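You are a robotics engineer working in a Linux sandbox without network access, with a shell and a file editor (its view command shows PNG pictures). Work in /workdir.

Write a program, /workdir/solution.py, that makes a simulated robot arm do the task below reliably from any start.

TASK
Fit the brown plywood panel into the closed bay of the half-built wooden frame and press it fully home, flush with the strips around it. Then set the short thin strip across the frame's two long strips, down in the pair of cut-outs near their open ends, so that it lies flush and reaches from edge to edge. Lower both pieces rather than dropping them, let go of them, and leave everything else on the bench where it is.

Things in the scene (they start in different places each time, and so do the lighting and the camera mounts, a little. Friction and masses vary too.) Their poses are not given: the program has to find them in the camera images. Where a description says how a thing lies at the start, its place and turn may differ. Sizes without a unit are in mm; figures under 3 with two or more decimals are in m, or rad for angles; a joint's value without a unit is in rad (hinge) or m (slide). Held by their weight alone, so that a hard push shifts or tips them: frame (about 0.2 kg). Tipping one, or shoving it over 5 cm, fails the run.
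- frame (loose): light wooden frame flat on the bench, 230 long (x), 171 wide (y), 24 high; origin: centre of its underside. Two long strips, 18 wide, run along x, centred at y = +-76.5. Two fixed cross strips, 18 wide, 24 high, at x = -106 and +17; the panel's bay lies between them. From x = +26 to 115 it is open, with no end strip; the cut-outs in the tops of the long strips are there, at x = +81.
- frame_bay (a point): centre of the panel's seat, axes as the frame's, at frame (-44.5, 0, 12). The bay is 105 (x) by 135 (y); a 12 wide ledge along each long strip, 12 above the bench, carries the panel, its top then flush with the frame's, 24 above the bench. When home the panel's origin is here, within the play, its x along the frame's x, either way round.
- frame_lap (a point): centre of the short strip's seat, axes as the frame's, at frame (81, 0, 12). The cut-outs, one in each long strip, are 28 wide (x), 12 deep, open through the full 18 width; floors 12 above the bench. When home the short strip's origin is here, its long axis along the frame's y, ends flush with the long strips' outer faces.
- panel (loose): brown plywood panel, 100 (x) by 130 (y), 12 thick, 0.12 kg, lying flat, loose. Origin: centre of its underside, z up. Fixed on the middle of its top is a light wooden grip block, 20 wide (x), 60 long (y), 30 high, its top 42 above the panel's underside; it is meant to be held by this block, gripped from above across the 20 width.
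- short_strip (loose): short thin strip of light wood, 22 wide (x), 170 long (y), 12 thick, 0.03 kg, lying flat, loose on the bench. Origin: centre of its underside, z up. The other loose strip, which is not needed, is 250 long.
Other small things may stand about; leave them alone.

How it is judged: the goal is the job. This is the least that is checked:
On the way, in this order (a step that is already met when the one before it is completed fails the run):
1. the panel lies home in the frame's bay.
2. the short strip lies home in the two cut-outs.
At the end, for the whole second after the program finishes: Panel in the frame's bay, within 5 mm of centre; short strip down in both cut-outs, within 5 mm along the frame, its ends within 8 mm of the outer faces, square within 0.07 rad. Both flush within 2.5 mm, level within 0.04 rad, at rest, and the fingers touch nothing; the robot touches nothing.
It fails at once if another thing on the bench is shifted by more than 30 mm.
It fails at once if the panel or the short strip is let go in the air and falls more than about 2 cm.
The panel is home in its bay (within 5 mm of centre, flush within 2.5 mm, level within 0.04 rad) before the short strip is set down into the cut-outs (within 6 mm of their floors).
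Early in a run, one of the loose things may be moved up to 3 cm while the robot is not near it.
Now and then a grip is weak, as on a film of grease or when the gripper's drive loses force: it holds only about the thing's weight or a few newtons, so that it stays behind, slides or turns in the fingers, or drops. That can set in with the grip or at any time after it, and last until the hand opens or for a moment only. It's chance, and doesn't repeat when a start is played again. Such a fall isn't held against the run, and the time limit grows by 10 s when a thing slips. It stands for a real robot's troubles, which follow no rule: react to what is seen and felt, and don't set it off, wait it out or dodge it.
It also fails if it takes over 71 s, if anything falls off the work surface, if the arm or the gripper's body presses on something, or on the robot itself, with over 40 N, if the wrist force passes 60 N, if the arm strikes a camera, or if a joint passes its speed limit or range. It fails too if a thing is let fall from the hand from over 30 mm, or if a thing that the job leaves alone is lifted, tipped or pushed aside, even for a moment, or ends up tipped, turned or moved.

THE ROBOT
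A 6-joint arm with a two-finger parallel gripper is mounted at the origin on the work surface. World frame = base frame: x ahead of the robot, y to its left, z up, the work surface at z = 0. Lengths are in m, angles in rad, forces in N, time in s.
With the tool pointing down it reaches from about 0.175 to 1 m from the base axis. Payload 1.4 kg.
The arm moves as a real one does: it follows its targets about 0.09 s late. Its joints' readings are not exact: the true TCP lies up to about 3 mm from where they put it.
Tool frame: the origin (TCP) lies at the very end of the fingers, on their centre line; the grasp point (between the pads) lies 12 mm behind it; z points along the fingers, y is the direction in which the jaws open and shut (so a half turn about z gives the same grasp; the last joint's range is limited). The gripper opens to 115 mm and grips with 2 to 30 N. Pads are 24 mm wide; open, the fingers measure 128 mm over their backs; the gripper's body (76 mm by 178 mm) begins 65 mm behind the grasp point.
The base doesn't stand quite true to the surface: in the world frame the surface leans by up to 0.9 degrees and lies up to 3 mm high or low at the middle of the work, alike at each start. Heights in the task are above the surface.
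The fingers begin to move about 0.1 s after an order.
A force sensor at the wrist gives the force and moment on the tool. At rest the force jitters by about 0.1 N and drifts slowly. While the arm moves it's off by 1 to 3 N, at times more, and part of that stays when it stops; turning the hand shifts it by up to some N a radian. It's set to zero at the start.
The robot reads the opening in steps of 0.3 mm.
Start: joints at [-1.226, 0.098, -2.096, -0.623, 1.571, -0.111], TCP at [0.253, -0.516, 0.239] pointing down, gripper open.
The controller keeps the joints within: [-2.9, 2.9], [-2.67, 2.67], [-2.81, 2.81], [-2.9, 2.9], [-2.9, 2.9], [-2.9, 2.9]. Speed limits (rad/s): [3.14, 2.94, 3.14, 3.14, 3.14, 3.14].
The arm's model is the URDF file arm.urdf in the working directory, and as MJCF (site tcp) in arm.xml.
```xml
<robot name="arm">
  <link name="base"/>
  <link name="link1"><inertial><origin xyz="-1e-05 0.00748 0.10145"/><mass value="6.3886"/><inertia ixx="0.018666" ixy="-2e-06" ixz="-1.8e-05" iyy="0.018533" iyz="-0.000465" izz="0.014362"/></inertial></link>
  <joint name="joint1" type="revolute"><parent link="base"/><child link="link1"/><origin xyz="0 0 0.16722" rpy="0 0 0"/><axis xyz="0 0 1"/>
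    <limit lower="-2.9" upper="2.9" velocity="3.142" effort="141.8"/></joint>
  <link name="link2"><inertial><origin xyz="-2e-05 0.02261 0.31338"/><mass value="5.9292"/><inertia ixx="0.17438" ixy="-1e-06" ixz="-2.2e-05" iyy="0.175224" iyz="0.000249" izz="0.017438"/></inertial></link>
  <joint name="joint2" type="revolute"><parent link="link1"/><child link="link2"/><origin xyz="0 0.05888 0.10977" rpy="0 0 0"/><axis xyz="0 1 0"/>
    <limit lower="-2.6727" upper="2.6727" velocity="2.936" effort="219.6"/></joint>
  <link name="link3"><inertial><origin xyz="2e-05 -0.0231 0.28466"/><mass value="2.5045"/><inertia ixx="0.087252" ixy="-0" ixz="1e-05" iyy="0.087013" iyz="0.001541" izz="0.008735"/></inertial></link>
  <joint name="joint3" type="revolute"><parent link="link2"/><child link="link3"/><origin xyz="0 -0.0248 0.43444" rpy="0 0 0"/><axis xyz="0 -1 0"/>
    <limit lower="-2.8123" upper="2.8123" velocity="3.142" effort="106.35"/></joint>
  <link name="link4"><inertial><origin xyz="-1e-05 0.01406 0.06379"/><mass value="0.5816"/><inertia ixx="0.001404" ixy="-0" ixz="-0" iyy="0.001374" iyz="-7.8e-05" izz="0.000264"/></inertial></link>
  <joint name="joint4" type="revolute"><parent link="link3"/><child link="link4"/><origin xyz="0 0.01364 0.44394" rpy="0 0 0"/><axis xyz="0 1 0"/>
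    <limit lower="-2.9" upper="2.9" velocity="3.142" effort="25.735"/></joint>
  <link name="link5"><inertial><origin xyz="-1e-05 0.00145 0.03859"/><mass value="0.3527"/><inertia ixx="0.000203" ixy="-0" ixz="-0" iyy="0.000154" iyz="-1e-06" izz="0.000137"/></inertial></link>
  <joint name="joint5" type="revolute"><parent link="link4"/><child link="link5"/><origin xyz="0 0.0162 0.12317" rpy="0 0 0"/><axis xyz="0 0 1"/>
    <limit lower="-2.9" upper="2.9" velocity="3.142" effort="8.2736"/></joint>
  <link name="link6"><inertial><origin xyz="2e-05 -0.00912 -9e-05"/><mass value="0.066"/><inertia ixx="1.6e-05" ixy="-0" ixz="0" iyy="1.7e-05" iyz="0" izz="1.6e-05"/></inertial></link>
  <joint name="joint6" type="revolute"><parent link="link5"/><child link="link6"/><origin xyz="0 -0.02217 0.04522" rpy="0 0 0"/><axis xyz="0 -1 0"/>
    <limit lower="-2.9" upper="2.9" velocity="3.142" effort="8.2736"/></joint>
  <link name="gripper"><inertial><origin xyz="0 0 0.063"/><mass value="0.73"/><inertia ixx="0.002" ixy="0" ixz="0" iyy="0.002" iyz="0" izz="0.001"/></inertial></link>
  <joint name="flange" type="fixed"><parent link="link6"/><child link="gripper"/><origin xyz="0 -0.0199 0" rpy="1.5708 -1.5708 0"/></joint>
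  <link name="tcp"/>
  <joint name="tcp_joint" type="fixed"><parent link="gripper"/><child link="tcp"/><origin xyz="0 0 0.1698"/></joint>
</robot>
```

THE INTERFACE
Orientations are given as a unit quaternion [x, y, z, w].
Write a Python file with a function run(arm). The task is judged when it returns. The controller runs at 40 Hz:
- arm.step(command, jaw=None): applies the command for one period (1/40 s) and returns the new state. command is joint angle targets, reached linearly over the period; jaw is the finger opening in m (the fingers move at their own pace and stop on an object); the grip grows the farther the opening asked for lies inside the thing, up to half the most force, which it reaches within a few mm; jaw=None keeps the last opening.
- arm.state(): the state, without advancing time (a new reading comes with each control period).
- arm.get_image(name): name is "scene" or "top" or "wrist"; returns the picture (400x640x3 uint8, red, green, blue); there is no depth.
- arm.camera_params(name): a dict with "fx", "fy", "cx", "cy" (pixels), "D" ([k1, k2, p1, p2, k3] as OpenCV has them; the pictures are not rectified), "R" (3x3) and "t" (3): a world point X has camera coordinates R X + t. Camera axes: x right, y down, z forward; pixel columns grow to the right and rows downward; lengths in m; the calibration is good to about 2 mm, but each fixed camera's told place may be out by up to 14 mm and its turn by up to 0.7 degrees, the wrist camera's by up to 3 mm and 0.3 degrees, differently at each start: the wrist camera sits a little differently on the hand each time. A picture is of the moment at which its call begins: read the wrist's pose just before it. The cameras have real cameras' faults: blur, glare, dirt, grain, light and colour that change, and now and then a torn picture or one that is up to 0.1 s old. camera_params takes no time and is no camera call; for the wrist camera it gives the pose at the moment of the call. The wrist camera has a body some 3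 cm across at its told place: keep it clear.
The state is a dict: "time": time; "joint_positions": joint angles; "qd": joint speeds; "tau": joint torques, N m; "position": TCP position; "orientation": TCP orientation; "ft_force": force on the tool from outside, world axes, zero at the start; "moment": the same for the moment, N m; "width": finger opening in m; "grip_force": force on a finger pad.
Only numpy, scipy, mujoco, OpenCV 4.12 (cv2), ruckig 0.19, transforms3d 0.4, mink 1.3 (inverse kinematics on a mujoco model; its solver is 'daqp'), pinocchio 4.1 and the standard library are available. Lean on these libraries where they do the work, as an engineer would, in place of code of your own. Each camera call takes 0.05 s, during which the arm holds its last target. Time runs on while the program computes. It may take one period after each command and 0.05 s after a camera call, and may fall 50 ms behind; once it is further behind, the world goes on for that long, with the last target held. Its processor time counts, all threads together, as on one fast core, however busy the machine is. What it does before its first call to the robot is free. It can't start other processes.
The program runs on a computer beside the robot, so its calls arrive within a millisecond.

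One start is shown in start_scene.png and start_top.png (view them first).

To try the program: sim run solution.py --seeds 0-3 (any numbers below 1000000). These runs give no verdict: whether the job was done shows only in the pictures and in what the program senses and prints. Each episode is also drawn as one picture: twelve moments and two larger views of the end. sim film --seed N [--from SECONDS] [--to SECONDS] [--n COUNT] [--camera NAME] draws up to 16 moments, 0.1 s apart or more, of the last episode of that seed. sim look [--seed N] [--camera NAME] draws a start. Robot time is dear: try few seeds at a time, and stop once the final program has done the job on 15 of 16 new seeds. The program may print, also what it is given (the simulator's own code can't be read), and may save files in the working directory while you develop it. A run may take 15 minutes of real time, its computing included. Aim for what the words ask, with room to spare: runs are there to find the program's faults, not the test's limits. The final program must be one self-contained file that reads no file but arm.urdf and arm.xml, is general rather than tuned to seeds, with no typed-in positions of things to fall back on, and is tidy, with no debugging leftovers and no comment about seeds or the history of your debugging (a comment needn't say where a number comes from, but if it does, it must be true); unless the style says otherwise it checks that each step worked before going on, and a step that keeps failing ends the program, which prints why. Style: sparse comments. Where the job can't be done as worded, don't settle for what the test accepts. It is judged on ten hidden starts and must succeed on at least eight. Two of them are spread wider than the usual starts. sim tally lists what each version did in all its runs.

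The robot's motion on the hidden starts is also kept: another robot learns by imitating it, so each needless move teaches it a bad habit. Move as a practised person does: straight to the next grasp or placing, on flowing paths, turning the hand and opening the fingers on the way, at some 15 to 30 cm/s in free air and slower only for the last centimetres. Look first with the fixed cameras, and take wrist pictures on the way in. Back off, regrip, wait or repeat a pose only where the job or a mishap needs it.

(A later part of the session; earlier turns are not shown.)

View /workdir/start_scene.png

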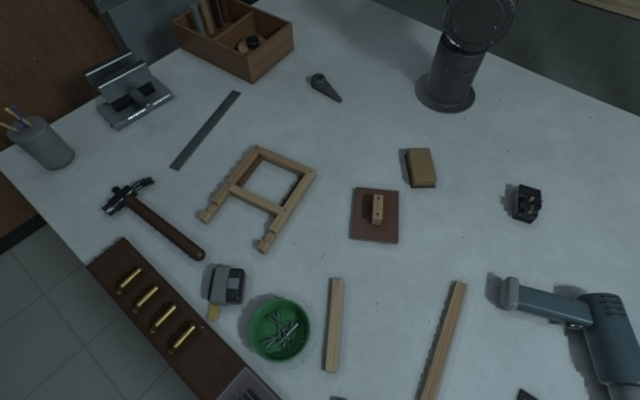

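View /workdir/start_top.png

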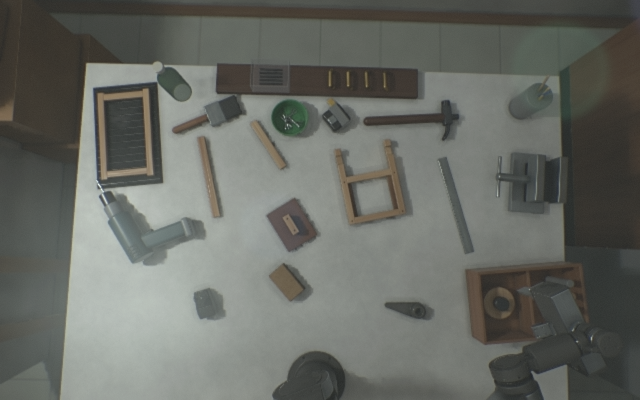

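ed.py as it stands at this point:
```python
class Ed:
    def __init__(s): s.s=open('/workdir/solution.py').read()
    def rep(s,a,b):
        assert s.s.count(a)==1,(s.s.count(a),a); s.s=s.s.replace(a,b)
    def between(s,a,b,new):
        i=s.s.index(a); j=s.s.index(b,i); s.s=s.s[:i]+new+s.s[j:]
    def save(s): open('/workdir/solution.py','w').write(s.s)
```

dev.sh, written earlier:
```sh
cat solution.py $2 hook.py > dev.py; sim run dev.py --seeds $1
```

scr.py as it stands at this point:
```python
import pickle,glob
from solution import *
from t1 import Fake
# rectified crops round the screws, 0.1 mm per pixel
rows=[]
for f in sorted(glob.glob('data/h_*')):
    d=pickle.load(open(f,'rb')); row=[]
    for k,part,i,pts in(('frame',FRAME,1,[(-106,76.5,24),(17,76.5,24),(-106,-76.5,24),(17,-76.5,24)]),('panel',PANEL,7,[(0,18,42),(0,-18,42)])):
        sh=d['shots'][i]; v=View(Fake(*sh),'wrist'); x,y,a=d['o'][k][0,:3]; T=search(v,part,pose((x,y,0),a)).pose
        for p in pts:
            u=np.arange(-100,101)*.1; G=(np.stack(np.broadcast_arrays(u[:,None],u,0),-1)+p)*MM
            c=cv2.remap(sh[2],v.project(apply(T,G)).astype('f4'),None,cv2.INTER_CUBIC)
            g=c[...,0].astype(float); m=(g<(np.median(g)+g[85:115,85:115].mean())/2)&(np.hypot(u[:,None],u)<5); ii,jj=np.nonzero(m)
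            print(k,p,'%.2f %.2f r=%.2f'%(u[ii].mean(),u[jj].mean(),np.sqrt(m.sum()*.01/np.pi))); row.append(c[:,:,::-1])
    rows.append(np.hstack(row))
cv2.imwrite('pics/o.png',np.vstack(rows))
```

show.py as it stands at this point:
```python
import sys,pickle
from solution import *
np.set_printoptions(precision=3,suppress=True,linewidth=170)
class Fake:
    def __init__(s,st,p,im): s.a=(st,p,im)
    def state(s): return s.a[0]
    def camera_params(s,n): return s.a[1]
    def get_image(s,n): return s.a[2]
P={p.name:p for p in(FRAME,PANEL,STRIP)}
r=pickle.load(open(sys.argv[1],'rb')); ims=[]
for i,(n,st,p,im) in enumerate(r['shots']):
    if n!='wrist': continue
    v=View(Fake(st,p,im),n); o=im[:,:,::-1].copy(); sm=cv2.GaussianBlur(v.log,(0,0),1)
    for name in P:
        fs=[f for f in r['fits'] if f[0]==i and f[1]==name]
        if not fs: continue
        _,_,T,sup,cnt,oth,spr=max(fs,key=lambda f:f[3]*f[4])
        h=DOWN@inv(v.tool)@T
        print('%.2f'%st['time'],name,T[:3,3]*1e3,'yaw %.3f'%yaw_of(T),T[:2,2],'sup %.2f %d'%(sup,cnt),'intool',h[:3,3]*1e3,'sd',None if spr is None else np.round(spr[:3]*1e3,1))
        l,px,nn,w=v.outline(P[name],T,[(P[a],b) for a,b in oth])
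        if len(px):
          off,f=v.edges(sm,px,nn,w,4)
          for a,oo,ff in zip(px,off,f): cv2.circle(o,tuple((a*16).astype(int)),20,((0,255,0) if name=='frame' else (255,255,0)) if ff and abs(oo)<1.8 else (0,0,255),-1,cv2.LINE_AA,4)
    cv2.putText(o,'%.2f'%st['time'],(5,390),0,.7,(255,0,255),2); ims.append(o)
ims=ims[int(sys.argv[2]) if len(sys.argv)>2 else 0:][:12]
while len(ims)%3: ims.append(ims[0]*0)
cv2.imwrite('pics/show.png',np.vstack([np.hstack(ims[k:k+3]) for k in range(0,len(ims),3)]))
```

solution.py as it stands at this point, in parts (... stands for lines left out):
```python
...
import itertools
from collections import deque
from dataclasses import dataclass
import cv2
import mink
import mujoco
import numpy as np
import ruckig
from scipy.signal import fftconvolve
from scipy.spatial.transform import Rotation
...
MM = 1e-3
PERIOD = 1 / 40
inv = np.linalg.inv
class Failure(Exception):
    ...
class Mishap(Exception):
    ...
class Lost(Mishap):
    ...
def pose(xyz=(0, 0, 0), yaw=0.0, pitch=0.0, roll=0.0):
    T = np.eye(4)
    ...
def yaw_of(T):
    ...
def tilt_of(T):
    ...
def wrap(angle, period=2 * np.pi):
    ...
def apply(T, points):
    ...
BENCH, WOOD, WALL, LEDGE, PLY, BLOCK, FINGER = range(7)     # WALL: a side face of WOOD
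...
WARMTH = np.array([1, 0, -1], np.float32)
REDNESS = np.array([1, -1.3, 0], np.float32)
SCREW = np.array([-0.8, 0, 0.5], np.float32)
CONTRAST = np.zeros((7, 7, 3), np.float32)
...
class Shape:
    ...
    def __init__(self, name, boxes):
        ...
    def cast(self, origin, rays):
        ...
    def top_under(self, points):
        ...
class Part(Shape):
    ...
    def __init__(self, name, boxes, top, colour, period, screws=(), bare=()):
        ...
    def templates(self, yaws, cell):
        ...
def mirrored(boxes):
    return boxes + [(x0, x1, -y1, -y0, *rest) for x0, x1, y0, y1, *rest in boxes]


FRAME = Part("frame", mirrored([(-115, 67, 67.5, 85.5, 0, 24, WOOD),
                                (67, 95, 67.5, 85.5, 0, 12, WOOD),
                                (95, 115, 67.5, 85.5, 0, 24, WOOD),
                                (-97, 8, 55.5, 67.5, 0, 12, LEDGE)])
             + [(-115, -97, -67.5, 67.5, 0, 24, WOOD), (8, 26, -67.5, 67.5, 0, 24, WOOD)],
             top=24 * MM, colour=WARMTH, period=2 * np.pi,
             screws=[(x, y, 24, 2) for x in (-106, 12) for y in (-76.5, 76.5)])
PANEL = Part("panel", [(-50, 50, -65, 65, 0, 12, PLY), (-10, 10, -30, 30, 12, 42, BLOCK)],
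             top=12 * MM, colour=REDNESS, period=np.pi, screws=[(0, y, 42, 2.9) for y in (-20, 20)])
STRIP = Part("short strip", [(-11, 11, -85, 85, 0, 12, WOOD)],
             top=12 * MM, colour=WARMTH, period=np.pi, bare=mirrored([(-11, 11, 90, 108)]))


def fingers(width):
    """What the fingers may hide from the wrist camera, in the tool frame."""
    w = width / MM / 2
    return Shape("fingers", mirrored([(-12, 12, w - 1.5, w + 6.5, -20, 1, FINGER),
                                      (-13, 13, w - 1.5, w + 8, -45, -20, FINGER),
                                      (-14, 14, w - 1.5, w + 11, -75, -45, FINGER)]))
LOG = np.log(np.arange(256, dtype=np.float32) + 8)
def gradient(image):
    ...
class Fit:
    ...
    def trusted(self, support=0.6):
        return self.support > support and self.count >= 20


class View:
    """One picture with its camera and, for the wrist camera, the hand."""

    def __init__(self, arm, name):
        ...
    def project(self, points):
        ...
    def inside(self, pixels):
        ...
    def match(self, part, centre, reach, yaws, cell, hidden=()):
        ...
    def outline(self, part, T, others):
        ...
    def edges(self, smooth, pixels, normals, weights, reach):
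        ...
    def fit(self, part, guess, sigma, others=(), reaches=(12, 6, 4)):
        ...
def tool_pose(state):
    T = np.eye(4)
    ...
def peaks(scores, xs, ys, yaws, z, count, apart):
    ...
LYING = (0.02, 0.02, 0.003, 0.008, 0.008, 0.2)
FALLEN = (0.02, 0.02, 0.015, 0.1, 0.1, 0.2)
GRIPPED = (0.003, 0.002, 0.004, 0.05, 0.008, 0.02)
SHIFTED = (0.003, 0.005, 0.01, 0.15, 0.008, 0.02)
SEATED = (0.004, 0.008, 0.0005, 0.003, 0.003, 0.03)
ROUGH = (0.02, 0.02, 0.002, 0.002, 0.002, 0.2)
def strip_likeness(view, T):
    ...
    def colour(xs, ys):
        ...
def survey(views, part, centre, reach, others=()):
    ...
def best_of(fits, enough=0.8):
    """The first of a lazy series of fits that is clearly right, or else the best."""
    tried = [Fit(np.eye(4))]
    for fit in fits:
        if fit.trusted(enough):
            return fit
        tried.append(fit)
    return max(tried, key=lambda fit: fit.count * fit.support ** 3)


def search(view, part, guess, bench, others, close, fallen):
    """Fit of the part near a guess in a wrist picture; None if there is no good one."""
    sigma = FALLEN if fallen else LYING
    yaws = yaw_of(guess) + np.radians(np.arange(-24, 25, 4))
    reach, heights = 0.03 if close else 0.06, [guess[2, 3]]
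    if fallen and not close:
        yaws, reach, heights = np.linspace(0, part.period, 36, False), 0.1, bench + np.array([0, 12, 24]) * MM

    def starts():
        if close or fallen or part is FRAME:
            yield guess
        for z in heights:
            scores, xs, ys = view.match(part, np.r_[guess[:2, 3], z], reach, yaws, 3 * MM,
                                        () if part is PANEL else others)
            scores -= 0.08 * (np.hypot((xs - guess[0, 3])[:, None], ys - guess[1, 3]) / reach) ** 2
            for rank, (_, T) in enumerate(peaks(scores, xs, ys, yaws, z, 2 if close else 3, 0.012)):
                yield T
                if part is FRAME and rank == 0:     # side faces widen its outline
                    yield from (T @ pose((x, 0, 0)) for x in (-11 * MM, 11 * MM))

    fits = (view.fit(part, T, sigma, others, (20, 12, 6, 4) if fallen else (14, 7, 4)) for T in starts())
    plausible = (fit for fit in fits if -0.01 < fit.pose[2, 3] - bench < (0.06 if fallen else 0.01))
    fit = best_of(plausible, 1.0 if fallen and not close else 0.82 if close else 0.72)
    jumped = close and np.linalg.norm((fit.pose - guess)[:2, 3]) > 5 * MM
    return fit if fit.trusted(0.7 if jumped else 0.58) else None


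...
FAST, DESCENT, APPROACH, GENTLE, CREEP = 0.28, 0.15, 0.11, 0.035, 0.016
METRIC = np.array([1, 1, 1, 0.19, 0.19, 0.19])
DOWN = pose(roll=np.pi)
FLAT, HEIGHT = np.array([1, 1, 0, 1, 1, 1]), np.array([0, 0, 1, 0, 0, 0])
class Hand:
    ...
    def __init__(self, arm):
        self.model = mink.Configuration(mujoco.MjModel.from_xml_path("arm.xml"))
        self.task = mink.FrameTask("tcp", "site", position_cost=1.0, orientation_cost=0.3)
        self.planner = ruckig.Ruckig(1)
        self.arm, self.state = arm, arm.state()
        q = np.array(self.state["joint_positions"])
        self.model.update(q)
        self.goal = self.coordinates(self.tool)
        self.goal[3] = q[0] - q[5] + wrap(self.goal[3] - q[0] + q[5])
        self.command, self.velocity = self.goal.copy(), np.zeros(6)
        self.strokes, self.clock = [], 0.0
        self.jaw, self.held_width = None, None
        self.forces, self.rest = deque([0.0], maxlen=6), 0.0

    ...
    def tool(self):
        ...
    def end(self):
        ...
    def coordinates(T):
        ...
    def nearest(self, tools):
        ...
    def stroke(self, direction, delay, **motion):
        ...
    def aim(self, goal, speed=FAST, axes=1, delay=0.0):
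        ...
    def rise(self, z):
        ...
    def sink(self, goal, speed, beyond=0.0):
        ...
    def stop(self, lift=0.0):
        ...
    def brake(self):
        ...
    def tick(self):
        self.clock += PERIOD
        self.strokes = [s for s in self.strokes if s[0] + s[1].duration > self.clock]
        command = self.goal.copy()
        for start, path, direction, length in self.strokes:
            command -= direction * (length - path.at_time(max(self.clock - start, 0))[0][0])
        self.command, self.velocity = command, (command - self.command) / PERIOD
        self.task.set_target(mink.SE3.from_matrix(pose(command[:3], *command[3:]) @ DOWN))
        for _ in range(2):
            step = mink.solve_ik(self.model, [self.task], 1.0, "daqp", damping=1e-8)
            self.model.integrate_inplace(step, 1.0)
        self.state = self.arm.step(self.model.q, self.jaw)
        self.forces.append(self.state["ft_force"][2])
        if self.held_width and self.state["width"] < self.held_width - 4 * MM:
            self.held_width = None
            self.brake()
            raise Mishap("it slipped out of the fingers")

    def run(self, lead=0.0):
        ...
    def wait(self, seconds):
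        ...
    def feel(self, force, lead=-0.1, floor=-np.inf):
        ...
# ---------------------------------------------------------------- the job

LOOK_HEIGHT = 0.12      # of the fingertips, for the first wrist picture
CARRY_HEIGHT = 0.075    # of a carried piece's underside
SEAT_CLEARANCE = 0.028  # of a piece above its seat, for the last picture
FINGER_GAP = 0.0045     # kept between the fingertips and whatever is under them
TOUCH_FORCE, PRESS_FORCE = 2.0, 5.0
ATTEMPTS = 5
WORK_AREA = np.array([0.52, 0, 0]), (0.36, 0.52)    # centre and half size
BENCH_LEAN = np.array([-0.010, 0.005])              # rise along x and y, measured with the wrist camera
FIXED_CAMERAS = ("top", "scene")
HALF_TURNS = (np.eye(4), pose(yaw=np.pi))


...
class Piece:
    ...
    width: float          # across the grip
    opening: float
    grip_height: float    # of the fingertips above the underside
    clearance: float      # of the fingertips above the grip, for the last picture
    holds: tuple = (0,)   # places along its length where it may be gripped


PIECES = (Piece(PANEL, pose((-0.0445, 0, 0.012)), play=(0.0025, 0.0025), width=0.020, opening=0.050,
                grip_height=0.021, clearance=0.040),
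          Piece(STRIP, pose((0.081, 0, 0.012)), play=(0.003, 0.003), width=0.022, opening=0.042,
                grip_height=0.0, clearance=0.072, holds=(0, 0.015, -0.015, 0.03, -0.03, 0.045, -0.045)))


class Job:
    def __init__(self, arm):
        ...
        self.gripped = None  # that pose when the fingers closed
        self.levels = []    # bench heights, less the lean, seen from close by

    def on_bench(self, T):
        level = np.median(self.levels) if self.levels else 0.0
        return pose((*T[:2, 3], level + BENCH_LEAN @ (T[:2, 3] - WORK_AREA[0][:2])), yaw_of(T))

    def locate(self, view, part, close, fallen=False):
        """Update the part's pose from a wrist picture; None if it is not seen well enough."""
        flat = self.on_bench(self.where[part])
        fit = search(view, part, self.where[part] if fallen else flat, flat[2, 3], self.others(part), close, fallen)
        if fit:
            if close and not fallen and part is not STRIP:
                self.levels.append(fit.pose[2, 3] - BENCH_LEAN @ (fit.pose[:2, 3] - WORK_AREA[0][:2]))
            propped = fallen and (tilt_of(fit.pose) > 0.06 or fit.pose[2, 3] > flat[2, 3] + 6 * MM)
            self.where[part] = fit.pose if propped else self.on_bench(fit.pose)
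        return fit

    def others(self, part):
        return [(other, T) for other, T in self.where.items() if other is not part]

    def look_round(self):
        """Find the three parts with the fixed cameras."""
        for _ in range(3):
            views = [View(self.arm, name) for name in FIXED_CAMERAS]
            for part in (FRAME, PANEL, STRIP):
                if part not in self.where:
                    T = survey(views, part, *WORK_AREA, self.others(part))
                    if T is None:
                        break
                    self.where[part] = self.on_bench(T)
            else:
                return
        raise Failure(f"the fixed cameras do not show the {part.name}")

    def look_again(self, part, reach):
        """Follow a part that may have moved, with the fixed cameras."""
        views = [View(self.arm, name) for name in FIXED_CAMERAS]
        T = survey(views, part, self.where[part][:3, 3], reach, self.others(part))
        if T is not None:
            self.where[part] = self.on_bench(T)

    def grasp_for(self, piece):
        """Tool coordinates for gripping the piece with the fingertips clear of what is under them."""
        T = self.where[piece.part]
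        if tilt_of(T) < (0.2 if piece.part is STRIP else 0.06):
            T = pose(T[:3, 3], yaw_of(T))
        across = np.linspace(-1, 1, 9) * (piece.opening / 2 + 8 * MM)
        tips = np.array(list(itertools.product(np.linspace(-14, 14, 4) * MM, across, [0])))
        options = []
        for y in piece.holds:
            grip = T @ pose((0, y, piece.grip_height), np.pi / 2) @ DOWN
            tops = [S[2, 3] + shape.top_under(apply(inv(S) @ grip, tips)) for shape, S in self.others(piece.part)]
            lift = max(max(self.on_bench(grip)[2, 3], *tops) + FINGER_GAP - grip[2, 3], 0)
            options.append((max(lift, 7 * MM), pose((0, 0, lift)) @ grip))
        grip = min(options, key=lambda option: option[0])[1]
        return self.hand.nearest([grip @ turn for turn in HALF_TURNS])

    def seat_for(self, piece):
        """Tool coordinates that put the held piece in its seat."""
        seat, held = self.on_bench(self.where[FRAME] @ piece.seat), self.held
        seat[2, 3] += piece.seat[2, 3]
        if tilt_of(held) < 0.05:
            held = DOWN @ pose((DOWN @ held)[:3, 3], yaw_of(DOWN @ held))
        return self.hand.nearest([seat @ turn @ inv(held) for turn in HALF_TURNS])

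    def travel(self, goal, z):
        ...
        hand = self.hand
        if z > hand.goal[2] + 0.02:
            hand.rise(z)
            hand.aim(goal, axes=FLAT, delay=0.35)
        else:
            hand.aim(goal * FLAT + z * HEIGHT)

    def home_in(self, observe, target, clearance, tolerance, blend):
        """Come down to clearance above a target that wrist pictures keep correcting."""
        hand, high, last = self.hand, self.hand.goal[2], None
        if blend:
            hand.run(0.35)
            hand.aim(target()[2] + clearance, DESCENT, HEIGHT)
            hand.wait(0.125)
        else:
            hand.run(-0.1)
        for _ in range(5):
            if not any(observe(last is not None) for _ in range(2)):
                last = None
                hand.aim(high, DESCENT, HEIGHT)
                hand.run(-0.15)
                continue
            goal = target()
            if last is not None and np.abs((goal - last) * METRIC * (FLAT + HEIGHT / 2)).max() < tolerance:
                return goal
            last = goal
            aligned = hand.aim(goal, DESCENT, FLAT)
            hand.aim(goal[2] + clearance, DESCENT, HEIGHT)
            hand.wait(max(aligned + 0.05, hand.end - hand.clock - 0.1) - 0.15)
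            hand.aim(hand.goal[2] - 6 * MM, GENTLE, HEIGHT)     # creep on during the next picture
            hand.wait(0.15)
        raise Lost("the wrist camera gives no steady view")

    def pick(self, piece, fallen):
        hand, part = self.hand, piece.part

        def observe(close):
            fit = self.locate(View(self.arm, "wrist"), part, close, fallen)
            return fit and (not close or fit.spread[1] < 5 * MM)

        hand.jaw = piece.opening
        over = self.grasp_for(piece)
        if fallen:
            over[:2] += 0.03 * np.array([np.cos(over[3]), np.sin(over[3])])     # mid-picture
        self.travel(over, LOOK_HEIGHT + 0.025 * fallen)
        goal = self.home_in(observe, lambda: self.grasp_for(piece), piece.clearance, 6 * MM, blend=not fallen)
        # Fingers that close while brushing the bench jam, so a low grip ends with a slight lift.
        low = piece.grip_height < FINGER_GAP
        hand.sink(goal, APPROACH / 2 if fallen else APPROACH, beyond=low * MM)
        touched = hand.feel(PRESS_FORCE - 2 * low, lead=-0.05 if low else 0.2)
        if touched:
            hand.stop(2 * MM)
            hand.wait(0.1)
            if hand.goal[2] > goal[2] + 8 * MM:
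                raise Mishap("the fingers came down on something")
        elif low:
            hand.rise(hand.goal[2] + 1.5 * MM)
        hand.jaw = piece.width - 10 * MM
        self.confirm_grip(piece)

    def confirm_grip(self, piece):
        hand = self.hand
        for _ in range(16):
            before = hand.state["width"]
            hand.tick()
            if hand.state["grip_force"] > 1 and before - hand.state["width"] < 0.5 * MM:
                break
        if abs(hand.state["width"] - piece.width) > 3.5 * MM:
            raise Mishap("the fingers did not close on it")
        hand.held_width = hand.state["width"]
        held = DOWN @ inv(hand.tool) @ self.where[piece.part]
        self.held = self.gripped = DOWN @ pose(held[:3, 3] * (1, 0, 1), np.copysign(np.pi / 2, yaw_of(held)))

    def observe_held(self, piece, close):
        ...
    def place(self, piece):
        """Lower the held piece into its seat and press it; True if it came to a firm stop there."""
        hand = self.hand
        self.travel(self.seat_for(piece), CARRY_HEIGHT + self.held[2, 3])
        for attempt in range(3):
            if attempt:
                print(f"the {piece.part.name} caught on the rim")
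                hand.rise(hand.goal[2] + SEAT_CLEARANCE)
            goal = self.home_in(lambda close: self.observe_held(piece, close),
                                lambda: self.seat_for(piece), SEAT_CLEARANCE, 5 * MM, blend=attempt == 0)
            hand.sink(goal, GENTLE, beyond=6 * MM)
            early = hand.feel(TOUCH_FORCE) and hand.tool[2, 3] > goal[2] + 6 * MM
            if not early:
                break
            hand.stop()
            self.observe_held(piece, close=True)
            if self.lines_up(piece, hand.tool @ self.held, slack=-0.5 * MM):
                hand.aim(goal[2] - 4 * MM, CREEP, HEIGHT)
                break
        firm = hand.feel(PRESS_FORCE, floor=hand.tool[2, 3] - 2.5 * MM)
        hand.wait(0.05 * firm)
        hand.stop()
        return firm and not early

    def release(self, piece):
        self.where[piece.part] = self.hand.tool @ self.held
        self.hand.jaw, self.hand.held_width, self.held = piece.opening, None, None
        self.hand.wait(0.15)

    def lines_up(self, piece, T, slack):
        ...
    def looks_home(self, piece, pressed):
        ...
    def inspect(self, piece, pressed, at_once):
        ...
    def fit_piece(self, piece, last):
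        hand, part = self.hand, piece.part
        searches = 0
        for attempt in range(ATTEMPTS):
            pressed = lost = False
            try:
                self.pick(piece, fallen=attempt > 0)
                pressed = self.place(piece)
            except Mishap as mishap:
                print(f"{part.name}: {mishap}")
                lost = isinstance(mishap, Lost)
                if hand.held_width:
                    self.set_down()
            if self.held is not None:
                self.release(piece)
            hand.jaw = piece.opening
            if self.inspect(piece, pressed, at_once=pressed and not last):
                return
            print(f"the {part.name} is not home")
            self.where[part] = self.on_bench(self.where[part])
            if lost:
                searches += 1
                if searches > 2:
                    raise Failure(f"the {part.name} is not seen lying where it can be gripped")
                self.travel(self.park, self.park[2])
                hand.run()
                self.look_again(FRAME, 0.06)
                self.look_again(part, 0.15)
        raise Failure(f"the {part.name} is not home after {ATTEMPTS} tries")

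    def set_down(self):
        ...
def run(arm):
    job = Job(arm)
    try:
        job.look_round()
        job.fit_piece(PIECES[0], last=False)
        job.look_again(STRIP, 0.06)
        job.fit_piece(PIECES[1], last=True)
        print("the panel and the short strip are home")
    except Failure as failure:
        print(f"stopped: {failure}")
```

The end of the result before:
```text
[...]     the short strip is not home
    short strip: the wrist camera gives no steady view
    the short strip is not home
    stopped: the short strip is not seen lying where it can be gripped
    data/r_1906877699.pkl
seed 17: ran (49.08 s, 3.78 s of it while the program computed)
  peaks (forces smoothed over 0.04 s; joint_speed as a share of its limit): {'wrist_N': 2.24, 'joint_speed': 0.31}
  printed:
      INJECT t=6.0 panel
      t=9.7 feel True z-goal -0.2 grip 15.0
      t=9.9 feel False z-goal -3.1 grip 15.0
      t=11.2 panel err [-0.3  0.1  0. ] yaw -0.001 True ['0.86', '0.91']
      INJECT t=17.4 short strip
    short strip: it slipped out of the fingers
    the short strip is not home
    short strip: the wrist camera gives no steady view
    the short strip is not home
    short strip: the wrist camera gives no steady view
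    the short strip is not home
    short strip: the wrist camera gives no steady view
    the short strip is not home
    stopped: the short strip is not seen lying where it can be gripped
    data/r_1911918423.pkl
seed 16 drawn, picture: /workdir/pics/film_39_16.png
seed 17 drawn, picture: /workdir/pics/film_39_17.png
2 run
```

```bash
cd /workdir; python - <<'E'
import pickle,cv2,numpy as np
rows=[]
for f,ts in(('1824364892',(8,30,39)),('1906877699',(16,17.5,27)),('1911918423',(18,19.2,29))):
    r=pickle.load(open(f'data/r_{f}.pkl','rb')); row=[]
    for t in ts:
        i=next(i for i,s in enumerate(r['shots']) if s[0]=='wrist' and s[1]['time']>t); im=r['shots'][i][3][:,:,::-1].copy(); cv2.putText(im,'%.2f'%r['shots'][i][1]['time'],(5,390),0,.7,(255,0,255),2); row.append(im)
        print(f,t,[(x[1][:5],np.round(x[2][:3,3]*1e3).tolist(),round(float(x[3]),2),x[4]) for x in r['fits'] if x[0]==i][:11])
    rows.append(np.hstack(row))
cv2.imwrite('pics/o.png',np.vstack(rows))
E
```

View /workdir/pics/o.png

```text
1824364892 8 [('panel', [463.0, -212.0, -1.0], 0.17, 19), ('panel', [458.0, -249.0, -34.0], 0.38, 55), ('panel', [420.0, -185.0, -11.0], 0.17, 19), ('panel', [435.0, -235.0, -39.0], 0.08, 11), ('panel', [468.0, -264.0, 8.0], 0.22, 39), ('panel', [431.0, -241.0, -6.0], 0.3, 47), ('panel', [482.0, -257.0, 0.0], 0.26, 37), ('panel', [466.0, -260.0, 2.0], 0.27, 40), ('panel', [432.0, -242.0, 3.0], 0.23, 33), ('panel', [450.0, -231.0, 17.0], 0.25, 46)]
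1824364892 30 [('short', [583.0, -175.0, -24.0], 0.31, 26), ('short', [571.0, -123.0, -30.0], 0.56, 48), ('short', [570.0, -143.0, 4.0], 0.43, 35), ('short', [570.0, -124.0, -27.0], 0.87, 74), ('short', [572.0, -124.0, -24.0], 0.7, 60), ('short', [569.0, -142.0, 12.0], 0.37, 32), ('short', [572.0, -124.0, -20.0], 0.87, 75), ('short', [572.0, -128.0, -13.0], 0.43, 37), ('short', [571.0, -124.0, -28.0], 0.85, 75), ('short', [573.0, -143.0, 22.0], 0.2, 17)]
1824364892 39 [('short', [574.0, -125.0, -28.0], 0.34, 29), ('short', [574.0, -124.0, -35.0], 0.89, 78), ('short', [576.0, -125.0, -4.0], 0.47, 42), ('short', [565.0, -89.0, -25.0], 0.71, 61), ('short', [570.0, -107.0, -9.0], 0.24, 21), ('short', [577.0, -143.0, -18.0], 0.68, 60), ('short', [574.0, -126.0, -13.0], 0.07, 6), ('short', [573.0, -127.0, 8.0], 0.03, 3), ('short', [571.0, -142.0, 29.0], 0.2, 18), ('short', [572.0, -153.0, 23.0], 0.19, 17)]
1906877699 16 [('frame', [553.0, -192.0, -1.0], 0.98, 195), ('short', [636.0, -193.0, 10.0], 0.17, 12), ('short', [634.0, -198.0, 8.0], 0.24, 18)]
1906877699 17.5 [('short', [630.0, -192.0, -17.0], 0.29, 26), ('short', [628.0, -235.0, -35.0], 0.91, 78), ('short', [631.0, -198.0, -27.0], 0.61, 54), ('short', [634.0, -164.0, -30.0], 0.72, 63), ('short', [633.0, -197.0, 10.0], 0.5, 40), ('short', [635.0, -160.0, -19.0], 0.7, 63), ('short', [632.0, -192.0, -14.0], 0.56, 47), ('short', [633.0, -196.0, 13.0], 0.35, 28), ('short', [636.0, -164.0, -11.0], 0.72, 65), ('short', [630.0, -197.0, 4.0], 0.49, 38)]
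1906877699 27 [('short', [636.0, -194.0, -29.0], 0.93, 81), ('short', [638.0, -162.0, -16.0], 0.87, 76), ('short', [635.0, -210.0, -19.0], 0.47, 41), ('short', [636.0, -194.0, -26.0], 0.93, 81), ('short', [640.0, -149.0, -21.0], 0.6, 52), ('short', [637.0, -195.0, -24.0], 0.97, 78), ('short', [638.0, -162.0, -12.0], 0.89, 77), ('short', [637.0, -196.0, 29.0], 0.54, 43), ('short', [639.0, -154.0, -13.0], 0.59, 51), ('short', [636.0, -195.0, -4.0], 0.64, 49)]
1911918423 18 [('short', [668.0, -90.0, -21.0], 0.8, 68), ('short', [667.0, -94.0, -17.0], 0.78, 67), ('short', [671.0, -92.0, 8.0], 0.55, 47), ('short', [669.0, -91.0, -21.0], 0.77, 66), ('short', [671.0, -93.0, 12.0], 0.49, 42), ('short', [670.0, -78.0, -26.0], 0.4, 33), ('short', [671.0, -96.0, -6.0], 0.5, 43), ('short', [669.0, -67.0, -11.0], 0.63, 53), ('short', [671.0, -93.0, -3.0], 0.48, 41), ('short', [671.0, -95.0, -6.0], 0.46, 39)]
1911918423 19.2 [('short', [660.0, -111.0, 10.0], 0.49, 36), ('short', [667.0, -94.0, -19.0], 0.74, 64), ('short', [670.0, -89.0, 3.0], 0.37, 32), ('short', [668.0, -91.0, -20.0], 0.77, 66), ('short', [667.0, -93.0, 9.0], 0.26, 23), ('short', [671.0, -78.0, -26.0], 0.36, 30), ('short', [668.0, -92.0, -16.0], 0.79, 68), ('short', [669.0, -67.0, -10.0], 0.49, 41), ('short', [670.0, -92.0, -9.0], 0.71, 62), ('short', [670.0, -121.0, 25.0], 0.24, 21)]
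1911918423 29 [('short', [669.0, -92.0, -18.0], 0.46, 37), ('short', [667.0, -105.0, -23.0], 0.87, 77), ('short', [667.0, -105.0, -23.0], 0.84, 75), ('short', [671.0, -55.0, -35.0], 0.58, 49), ('short', [667.0, -106.0, -17.0], 0.82, 73), ('short', [670.0, -59.0, -29.0], 0.79, 67), ('short', [671.0, -59.0, -27.0], 0.42, 36), ('short', [668.0, -105.0, 27.0], 0.48, 34), ('short', [670.0, -56.0, 4.0], 0.19, 16), ('short', [667.0, -120.0, -5.0], 0.18, 16)]
```

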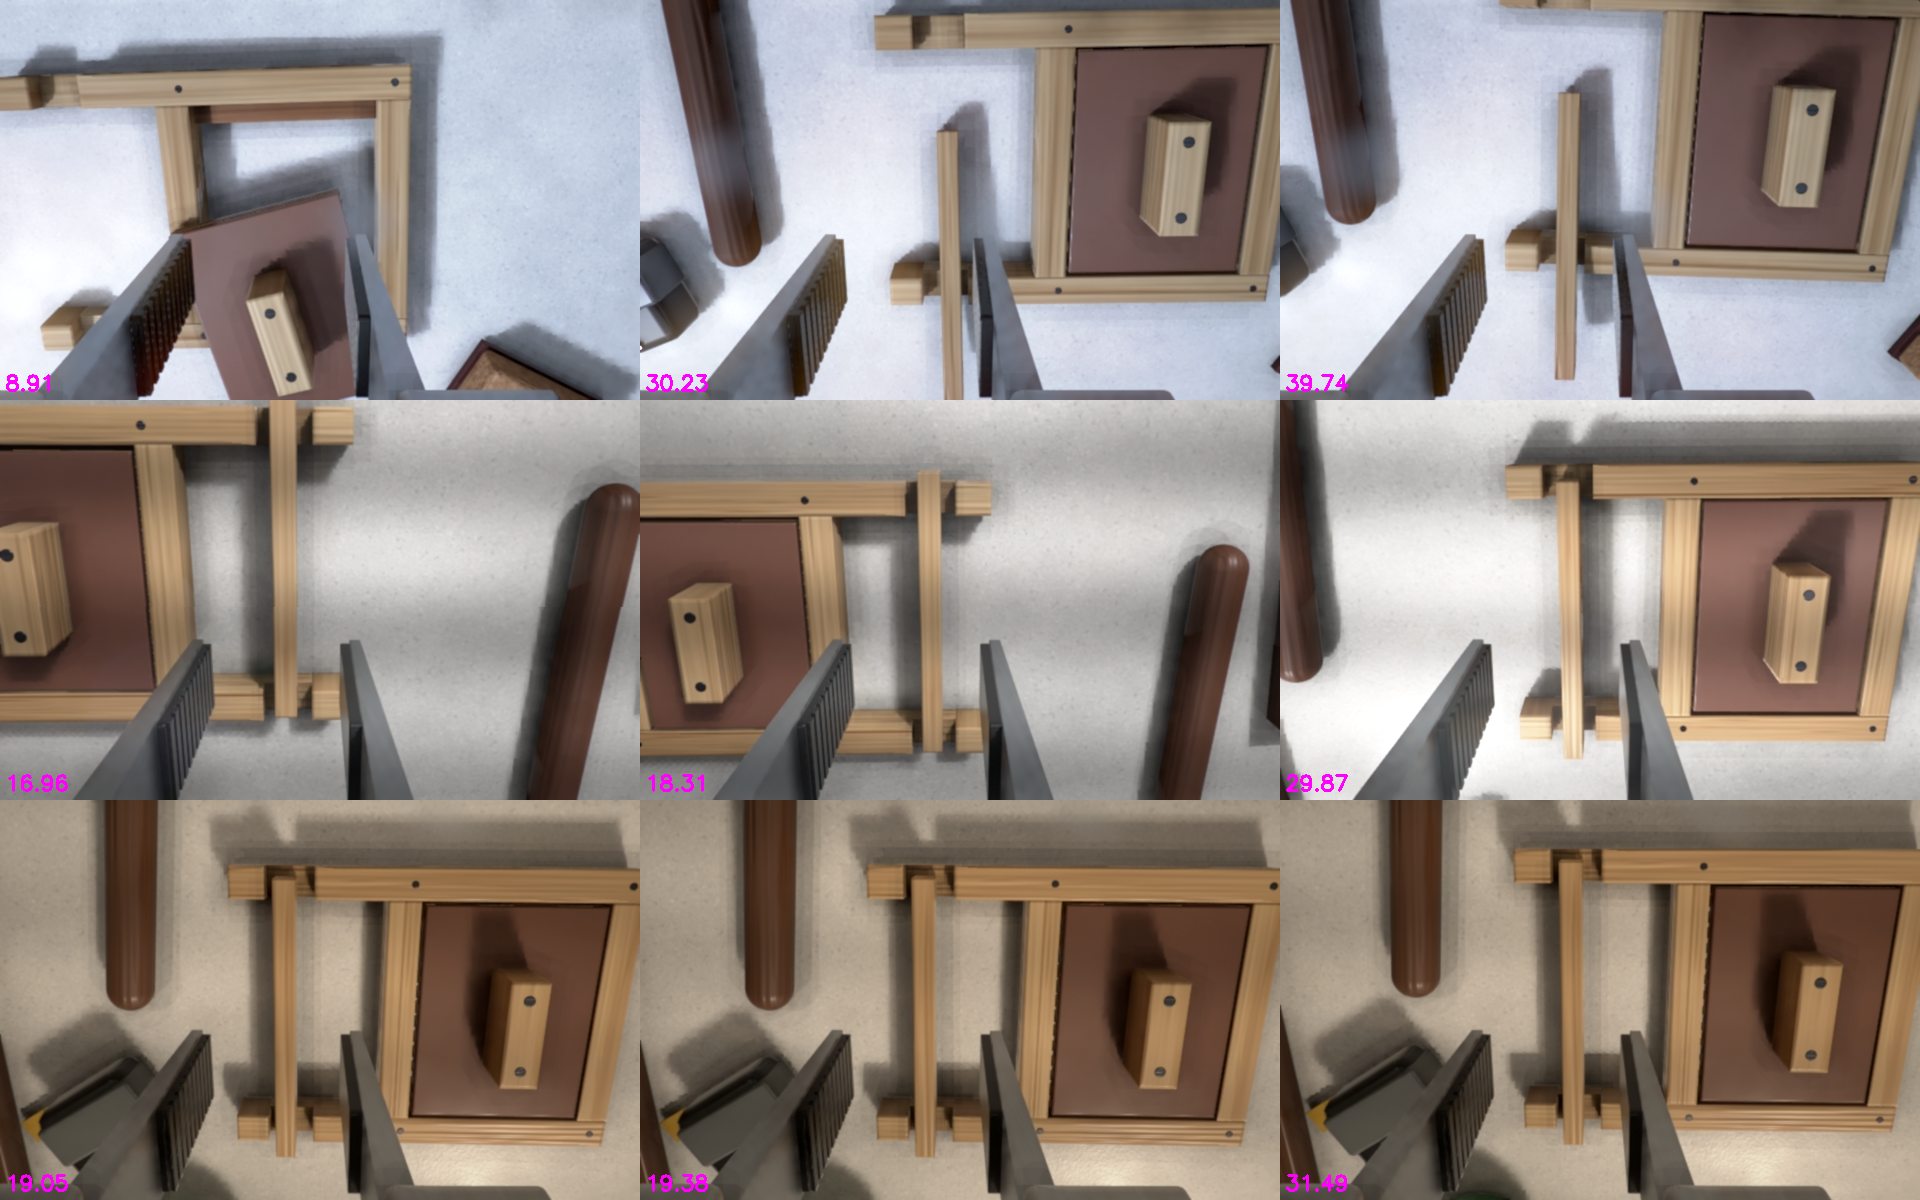

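```bash
cd /workdir; python - <<'E'
from ed import Ed
e=Ed(); rep=e.rep; between=e.between
rep('''bare=mirrored([(-11, 11, 90, 108)]))
''','''bare=mirrored([(-11, 11, 90, 108)]))
STRIP_ON_EDGE = Part("short strip on edge", [(-6, 6, -85, 85, 0, 22, WOOD)],
                     top=22 * MM, colour=WARMTH, period=np.pi, bare=mirrored([(-6, 6, 90, 108)]))
''')
rep('''        return self.support > support and self.count >= 20
''','''        return self.support > support and self.count >= 20

    @property
    def merit(self):
        return self.count * self.support ** 3
''')
rep("key=lambda fit: fit.count * fit.support ** 3)","key=lambda fit: fit.merit)")
rep("1.0 if fallen and not close else 0.82 if close else 0.72","0.82 if close else 0.9 if fallen else 0.72")
rep("        self.jaw, self.held_width = None, None\n","        self.jaw, self.held_width = None, None\n        self.last_held_at = self.tool\n")
rep('''        if self.held_width and self.state["width"] < self.held_width - 4 * MM:
            self.held_width = None
            self.brake()
            raise Mishap("it slipped out of the fingers")
''','''        if self.held_width:
            closed = self.held_width - self.state["width"]
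            if abs(closed) < 1.5 * MM:
                self.last_held_at = self.tool
            elif closed > 4 * MM:
                self.held_width = None
                self.brake()
                raise Mishap("it slipped out of the fingers")
''')
rep("self.where[piece.part] = self.hand.tool @ self.held\n        self.hand.jaw","self.where[piece.part] = self.hand.last_held_at @ self.held\n        self.hand.jaw")
rep('hand.held_width = hand.state["width"]','hand.held_width, hand.last_held_at = hand.state["width"], hand.tool')
between("PIECES = (","class Job",'''ALONG_STRIP = (0, 0.015, -0.015, 0.03, -0.03, 0.045, -0.045)
PANEL_PIECE = Piece(PANEL, pose((-0.0445, 0, 0.012)), play=(0.0025, 0.0025), width=0.020, opening=0.050,
                    grip_height=0.021, clearance=0.040)
STRIP_PIECE = Piece(STRIP, pose((0.081, 0, 0.012)), play=(0.003, 0.003), width=0.022, opening=0.042,
                    grip_height=0.0, clearance=0.072, holds=ALONG_STRIP)
# A strip that has fallen on its edge is set across the frame's top, leaning past its tipping angle.
EDGE_PIECE = Piece(STRIP_ON_EDGE, pose((0.030, 0, 0.0274), pitch=0.6), play=(), width=0.012, opening=0.032,
                   grip_height=0.012, clearance=0.072, holds=ALONG_STRIP)


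''')
between("    def locate(","    def look_round(",'''    def others(self, part):
        return [(other, T) for other, T in self.where.items() if other is not part]

    def note(self, part, fit, fallen):
        flat = self.on_bench(fit.pose)
        propped = fallen and (tilt_of(fit.pose) > 0.06 or fit.pose[2, 3] > flat[2, 3] + 6 * MM)
        self.where[part] = fit.pose if propped else flat

    def locate(self, view, part, close, fallen=False):
        """Update the part's pose from a wrist picture; None if it is not seen well enough."""
        flat = self.on_bench(self.where[part])
        fit = search(view, part, self.where[part] if fallen else flat, flat[2, 3], self.others(part), close, fallen)
        if fit:
            if close and not fallen and part is not STRIP:
                self.levels.append(fit.pose[2, 3] - BENCH_LEAN @ (fit.pose[:2, 3] - WORK_AREA[0][:2]))
            self.note(part, fit, fallen)
        return fit

''')
rep("(0.2 if piece.part is STRIP else 0.06)","(0.06 if piece.part is PANEL else 0.2)")
rep('''        seat, held = self.on_bench(self.where[FRAME] @ piece.seat), self.held
        seat[2, 3] += piece.seat[2, 3]
''','''        seat, held = self.on_bench(self.where[FRAME]) @ piece.seat, self.held
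        seat[2, 3] = self.on_bench(seat)[2, 3] + piece.seat[2, 3]
''')
between("    def home_in(","        # Fingers that close",'''    def home_in(self, observe, target, clearance, tolerance, known):
        """Come down to clearance above a target that wrist pictures keep correcting.

        Unless the target is already known from close by, the first picture is taken on arriving.
        """
        hand, high = self.hand, self.hand.goal[2]
        last, misses = target() if known else None, 0
        if not known:
            hand.run(0.35)
            hand.aim(target()[2] + clearance, DESCENT, HEIGHT)
            hand.wait(0.125)
        for _ in range(6):
            if last is not None:
                aligned = hand.aim(last, DESCENT, FLAT)
                hand.aim(last[2] + clearance, DESCENT, HEIGHT)
                hand.wait(max(aligned + 0.05, hand.end - hand.clock - 0.1) - 0.15)
                hand.aim(hand.goal[2] - 6 * MM, GENTLE, HEIGHT)     # creep on during the picture
                hand.wait(0.15)
            if any(observe(last is not None) for _ in range(2)):
                goal = target()
                if last is not None and np.abs((goal - last) * METRIC * (FLAT + HEIGHT / 2)).max() < tolerance:
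                    return goal
                last = goal
            elif misses < 2:
                hand.aim(high + 0.04 * misses, DESCENT, HEIGHT)
                hand.run(-0.1)
                last, misses = None, misses + 1
            else:
                break
        raise Lost("the wrist camera gives no steady view")

    def find_fallen(self, piece):
        """Look down on where the piece was lost; return the piece as it now lies."""
        hand, guess = self.hand, self.on_bench(self.where[piece.part])
        over = hand.nearest([guess @ pose(yaw=np.pi / 2) @ DOWN @ turn for turn in HALF_TURNS])
        over[:2] += 0.03 * np.array([np.cos(over[3]), np.sin(over[3])])     # puts it mid-picture
        forms = (piece, EDGE_PIECE) if piece is STRIP_PIECE else (piece,)
        for height in (0.145, 0.22):
            self.travel(over, height)
            hand.run(-0.05)
            view = View(self.arm, "wrist")
            fits = [(search(view, form.part, guess, guess[2, 3], self.others(piece.part), False, True), form)
                    for form in forms]
            fit, form = max(fits, key=lambda pair: pair[0].merit if pair[0] else 0)
            if fit:
                del self.where[piece.part]
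                self.note(form.part, fit, fallen=True)
                return form
        raise Lost("it is not where it was lost")

    def lay_flat(self):
        """Take the strip that stands on its edge and tip it over on top of the frame."""
        hand = self.hand
        try:
            self.pick(EDGE_PIECE, fallen=True)
            goal = self.seat_for(EDGE_PIECE)
            self.travel(goal, goal[2] + 0.06)
            hand.run(0.2)
            hand.sink(goal, APPROACH, beyond=8 * MM)
            hand.feel(TOUCH_FORCE)
            hand.stop()
            self.release(EDGE_PIECE)
            hand.aim(hand.goal - 0.05 * np.r_[hand.tool[:3, 2], 0, 0, 0], DESCENT)
            hand.run(0.3)
        finally:
            self.where[STRIP] = self.where.pop(STRIP_ON_EDGE)

    def pick(self, piece, fallen):
        hand, part = self.hand, piece.part

        def observe(close):
            fit = self.locate(View(self.arm, "wrist"), part, close, fallen)
            return fit and (not close or fallen or fit.spread[1] < 5 * MM)

        hand.jaw = piece.opening
        if not fallen:
            self.travel(self.grasp_for(piece), LOOK_HEIGHT)
        goal = self.home_in(observe, lambda: self.grasp_for(piece), piece.clearance, 6 * MM, known=fallen)
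''')
rep('''    def others(self, part):
        return [(other, T) for other, T in self.where.items() if other is not part]

    def note''','''    def note''') if e.s.count("def others")==2 else None
rep("                hand.rise(hand.goal[2] + SEAT_CLEARANCE)\n","                hand.rise(hand.goal[2] + SEAT_CLEARANCE)\n                hand.run(0.2)\n")
rep("blend=attempt == 0","known=attempt > 0")
rep('''                self.pick(piece, fallen=attempt > 0)
''','''                if attempt and self.find_fallen(piece) is EDGE_PIECE:
                    print("the short strip stands on its edge")
                    self.lay_flat()
                    continue
                self.pick(piece, fallen=attempt > 0)
''')
rep("ATTEMPTS = 5","ATTEMPTS = 6")
rep("PIECES[0], last","PANEL_PIECE, last"); rep("PIECES[1], last","STRIP_PIECE, last")
rep("            self.where[part] = self.on_bench(self.where[part])\n            if lost","            if lost")
rep("survey(views, part, self.where[part][:3, 3], reach","survey(views, part, self.where[part][:3, 3] * (1, 1, 0), reach")
e.save()
E
grep -c "def others" solution.py; sed -i 's/for p in(FRAME,PANEL,STRIP)}/for p in(FRAME,PANEL,STRIP,STRIP_ON_EDGE)}/' show.py
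(echo; echo "DIST=(0,0.06)"; cat inj.py) > inj1.py; bash dev.sh 16,17 inj1.py
(echo; echo "DIST=(0.11,0.13)"; cat inj.py) > inj1.py; bash dev.sh 15 inj1.py
```

```text
1
seed 16: ran (53.43 s, 1.45 s of it while the program computed)
  peaks (forces smoothed over 0.04 s; joint_speed as a share of its limit): {'wrist_N': 9.63, 'joint_speed': 0.5}
  printed:
      t=9.3 feel True z-goal 1.5 grip 15.0
      t=9.3 feel True z-goal 0.5 grip 15.1
      t=9.6 panel err [ 0.6 -0.7  0.1] yaw 0.000 True ['1.00', '1.00']
      INJECT t=15.3 short strip
    short strip: it slipped out of the fingers
    the short strip is not home
      t=24.0 feel False z-goal -6.4 grip 15.0
      t=24.1 feel False z-goal -6.4 grip 15.0
    the short strip is not home
    the short strip stands on its edge
      t=32.4 feel False z-goal -8.3 grip 15.0
    the short strip stands on its edge
    short strip: the wrist camera gives no steady view
    the short strip is not home
      t=50.6 feel True z-goal 1.5 grip 15.0
      t=50.7 feel True z-goal 1.5 grip 15.1
      t=52.0 short strip err [0.8 3.9 0. ] yaw 0.001 True ['0.96', '0.93']
    the panel and the short strip are home
    data/r_2103563925.pkl
seed 17: ran (42.35 s, 2.25 s of it while the program computed)
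  peaks (forces smoothed over 0.04 s; joint_speed as a share of its limit): {'wrist_N': 18.16, 'joint_speed': 0.23}
  printed:
      t=9.7 feel True z-goal 0.6 grip 15.0
      t=9.7 feel True z-goal 0.0 grip 15.0
      t=9.9 panel err [ 0.1 -0.6 -0.2] yaw -0.004 True ['0.63', '0.91']
      INJECT t=16.5 short strip
    short strip: it slipped out of the fingers
    the short strip is not home
    short strip: the fingers did not close on it
    the short strip is not home
    short strip: the fingers did not close on it
      t=26.9 short strip err [4.6 5.9 0.1] yaw -0.000 False ['0.90', '0.89']
      t=27.0 short strip err [4.6 6.1 0.1] yaw -0.000 False ['0.89', '0.88']
    the short strip is not home
    short strip: it slipped out of the fingers
      t=32.9 short strip err [4.3 6.3 0. ] yaw 0.001 False ['0.86', '0.86']
      t=33.0 short strip err [4.3 6.3 0.1] yaw 0.000 False ['0.89', '0.90']
    the short strip is not home
      t=39.6 feel True z-goal 4.9 grip 15.0
      t=39.6 feel True z-goal 4.8 grip 15.0
      t=41.0 short strip err [2.3 2.5 0. ] yaw -0.001 True ['0.87', '0.86']
    the panel and the short strip are home
    data/r_2092080938.pkl
seed 16 drawn, picture: /workdir/pics/film_41_16.png
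seed 17 drawn, picture: /workdir/pics/film_41_17.png
2 run
seed 15: ran (58.33 s, 1.88 s of it while the program computed)
  peaks (forces smoothed over 0.04 s; joint_speed as a share of its limit): {'wrist_N': 18.72, 'joint_speed': 0.44}
  printed:
      INJECT t=6.6 panel
    panel: it slipped out of the fingers
    the panel is not home
      t=13.2 feel True z-goal 0.3 grip 15.0
      t=13.2 feel True z-goal 0.2 grip 15.1
      t=13.4 panel err [ 1.  -0.6 -0.1] yaw -0.005 True ['0.78', '0.72']
      INJECT t=20.0 short strip
    short strip: it slipped out of the fingers
    the short strip is not home
    the short strip stands on its edge
      t=27.2 feel True z-goal -7.7 grip 15.0
      t=31.7 feel True z-goal 4.9 grip 15.9
    short strip: the fingers did not close on it
    the short strip is not home
    the short strip stands on its edge
    short strip: the wrist camera gives no steady view
    the short strip is not home
    the short strip stands on its edge
    short strip: the fingers did not close on it
    the short strip is not home
      t=55.5 feel False z-goal -6.4 grip 15.0
      t=55.7 feel False z-goal -6.4 grip 15.0
      t=57.0 short strip err [-1.1  0.3  0. ] yaw -0.002 True ['0.96', '0.97']
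    the panel and the short strip are home
    data/r_2186056989.pkl
seed 15 drawn, picture: /workdir/pics/film_42_15.png
1 run
```

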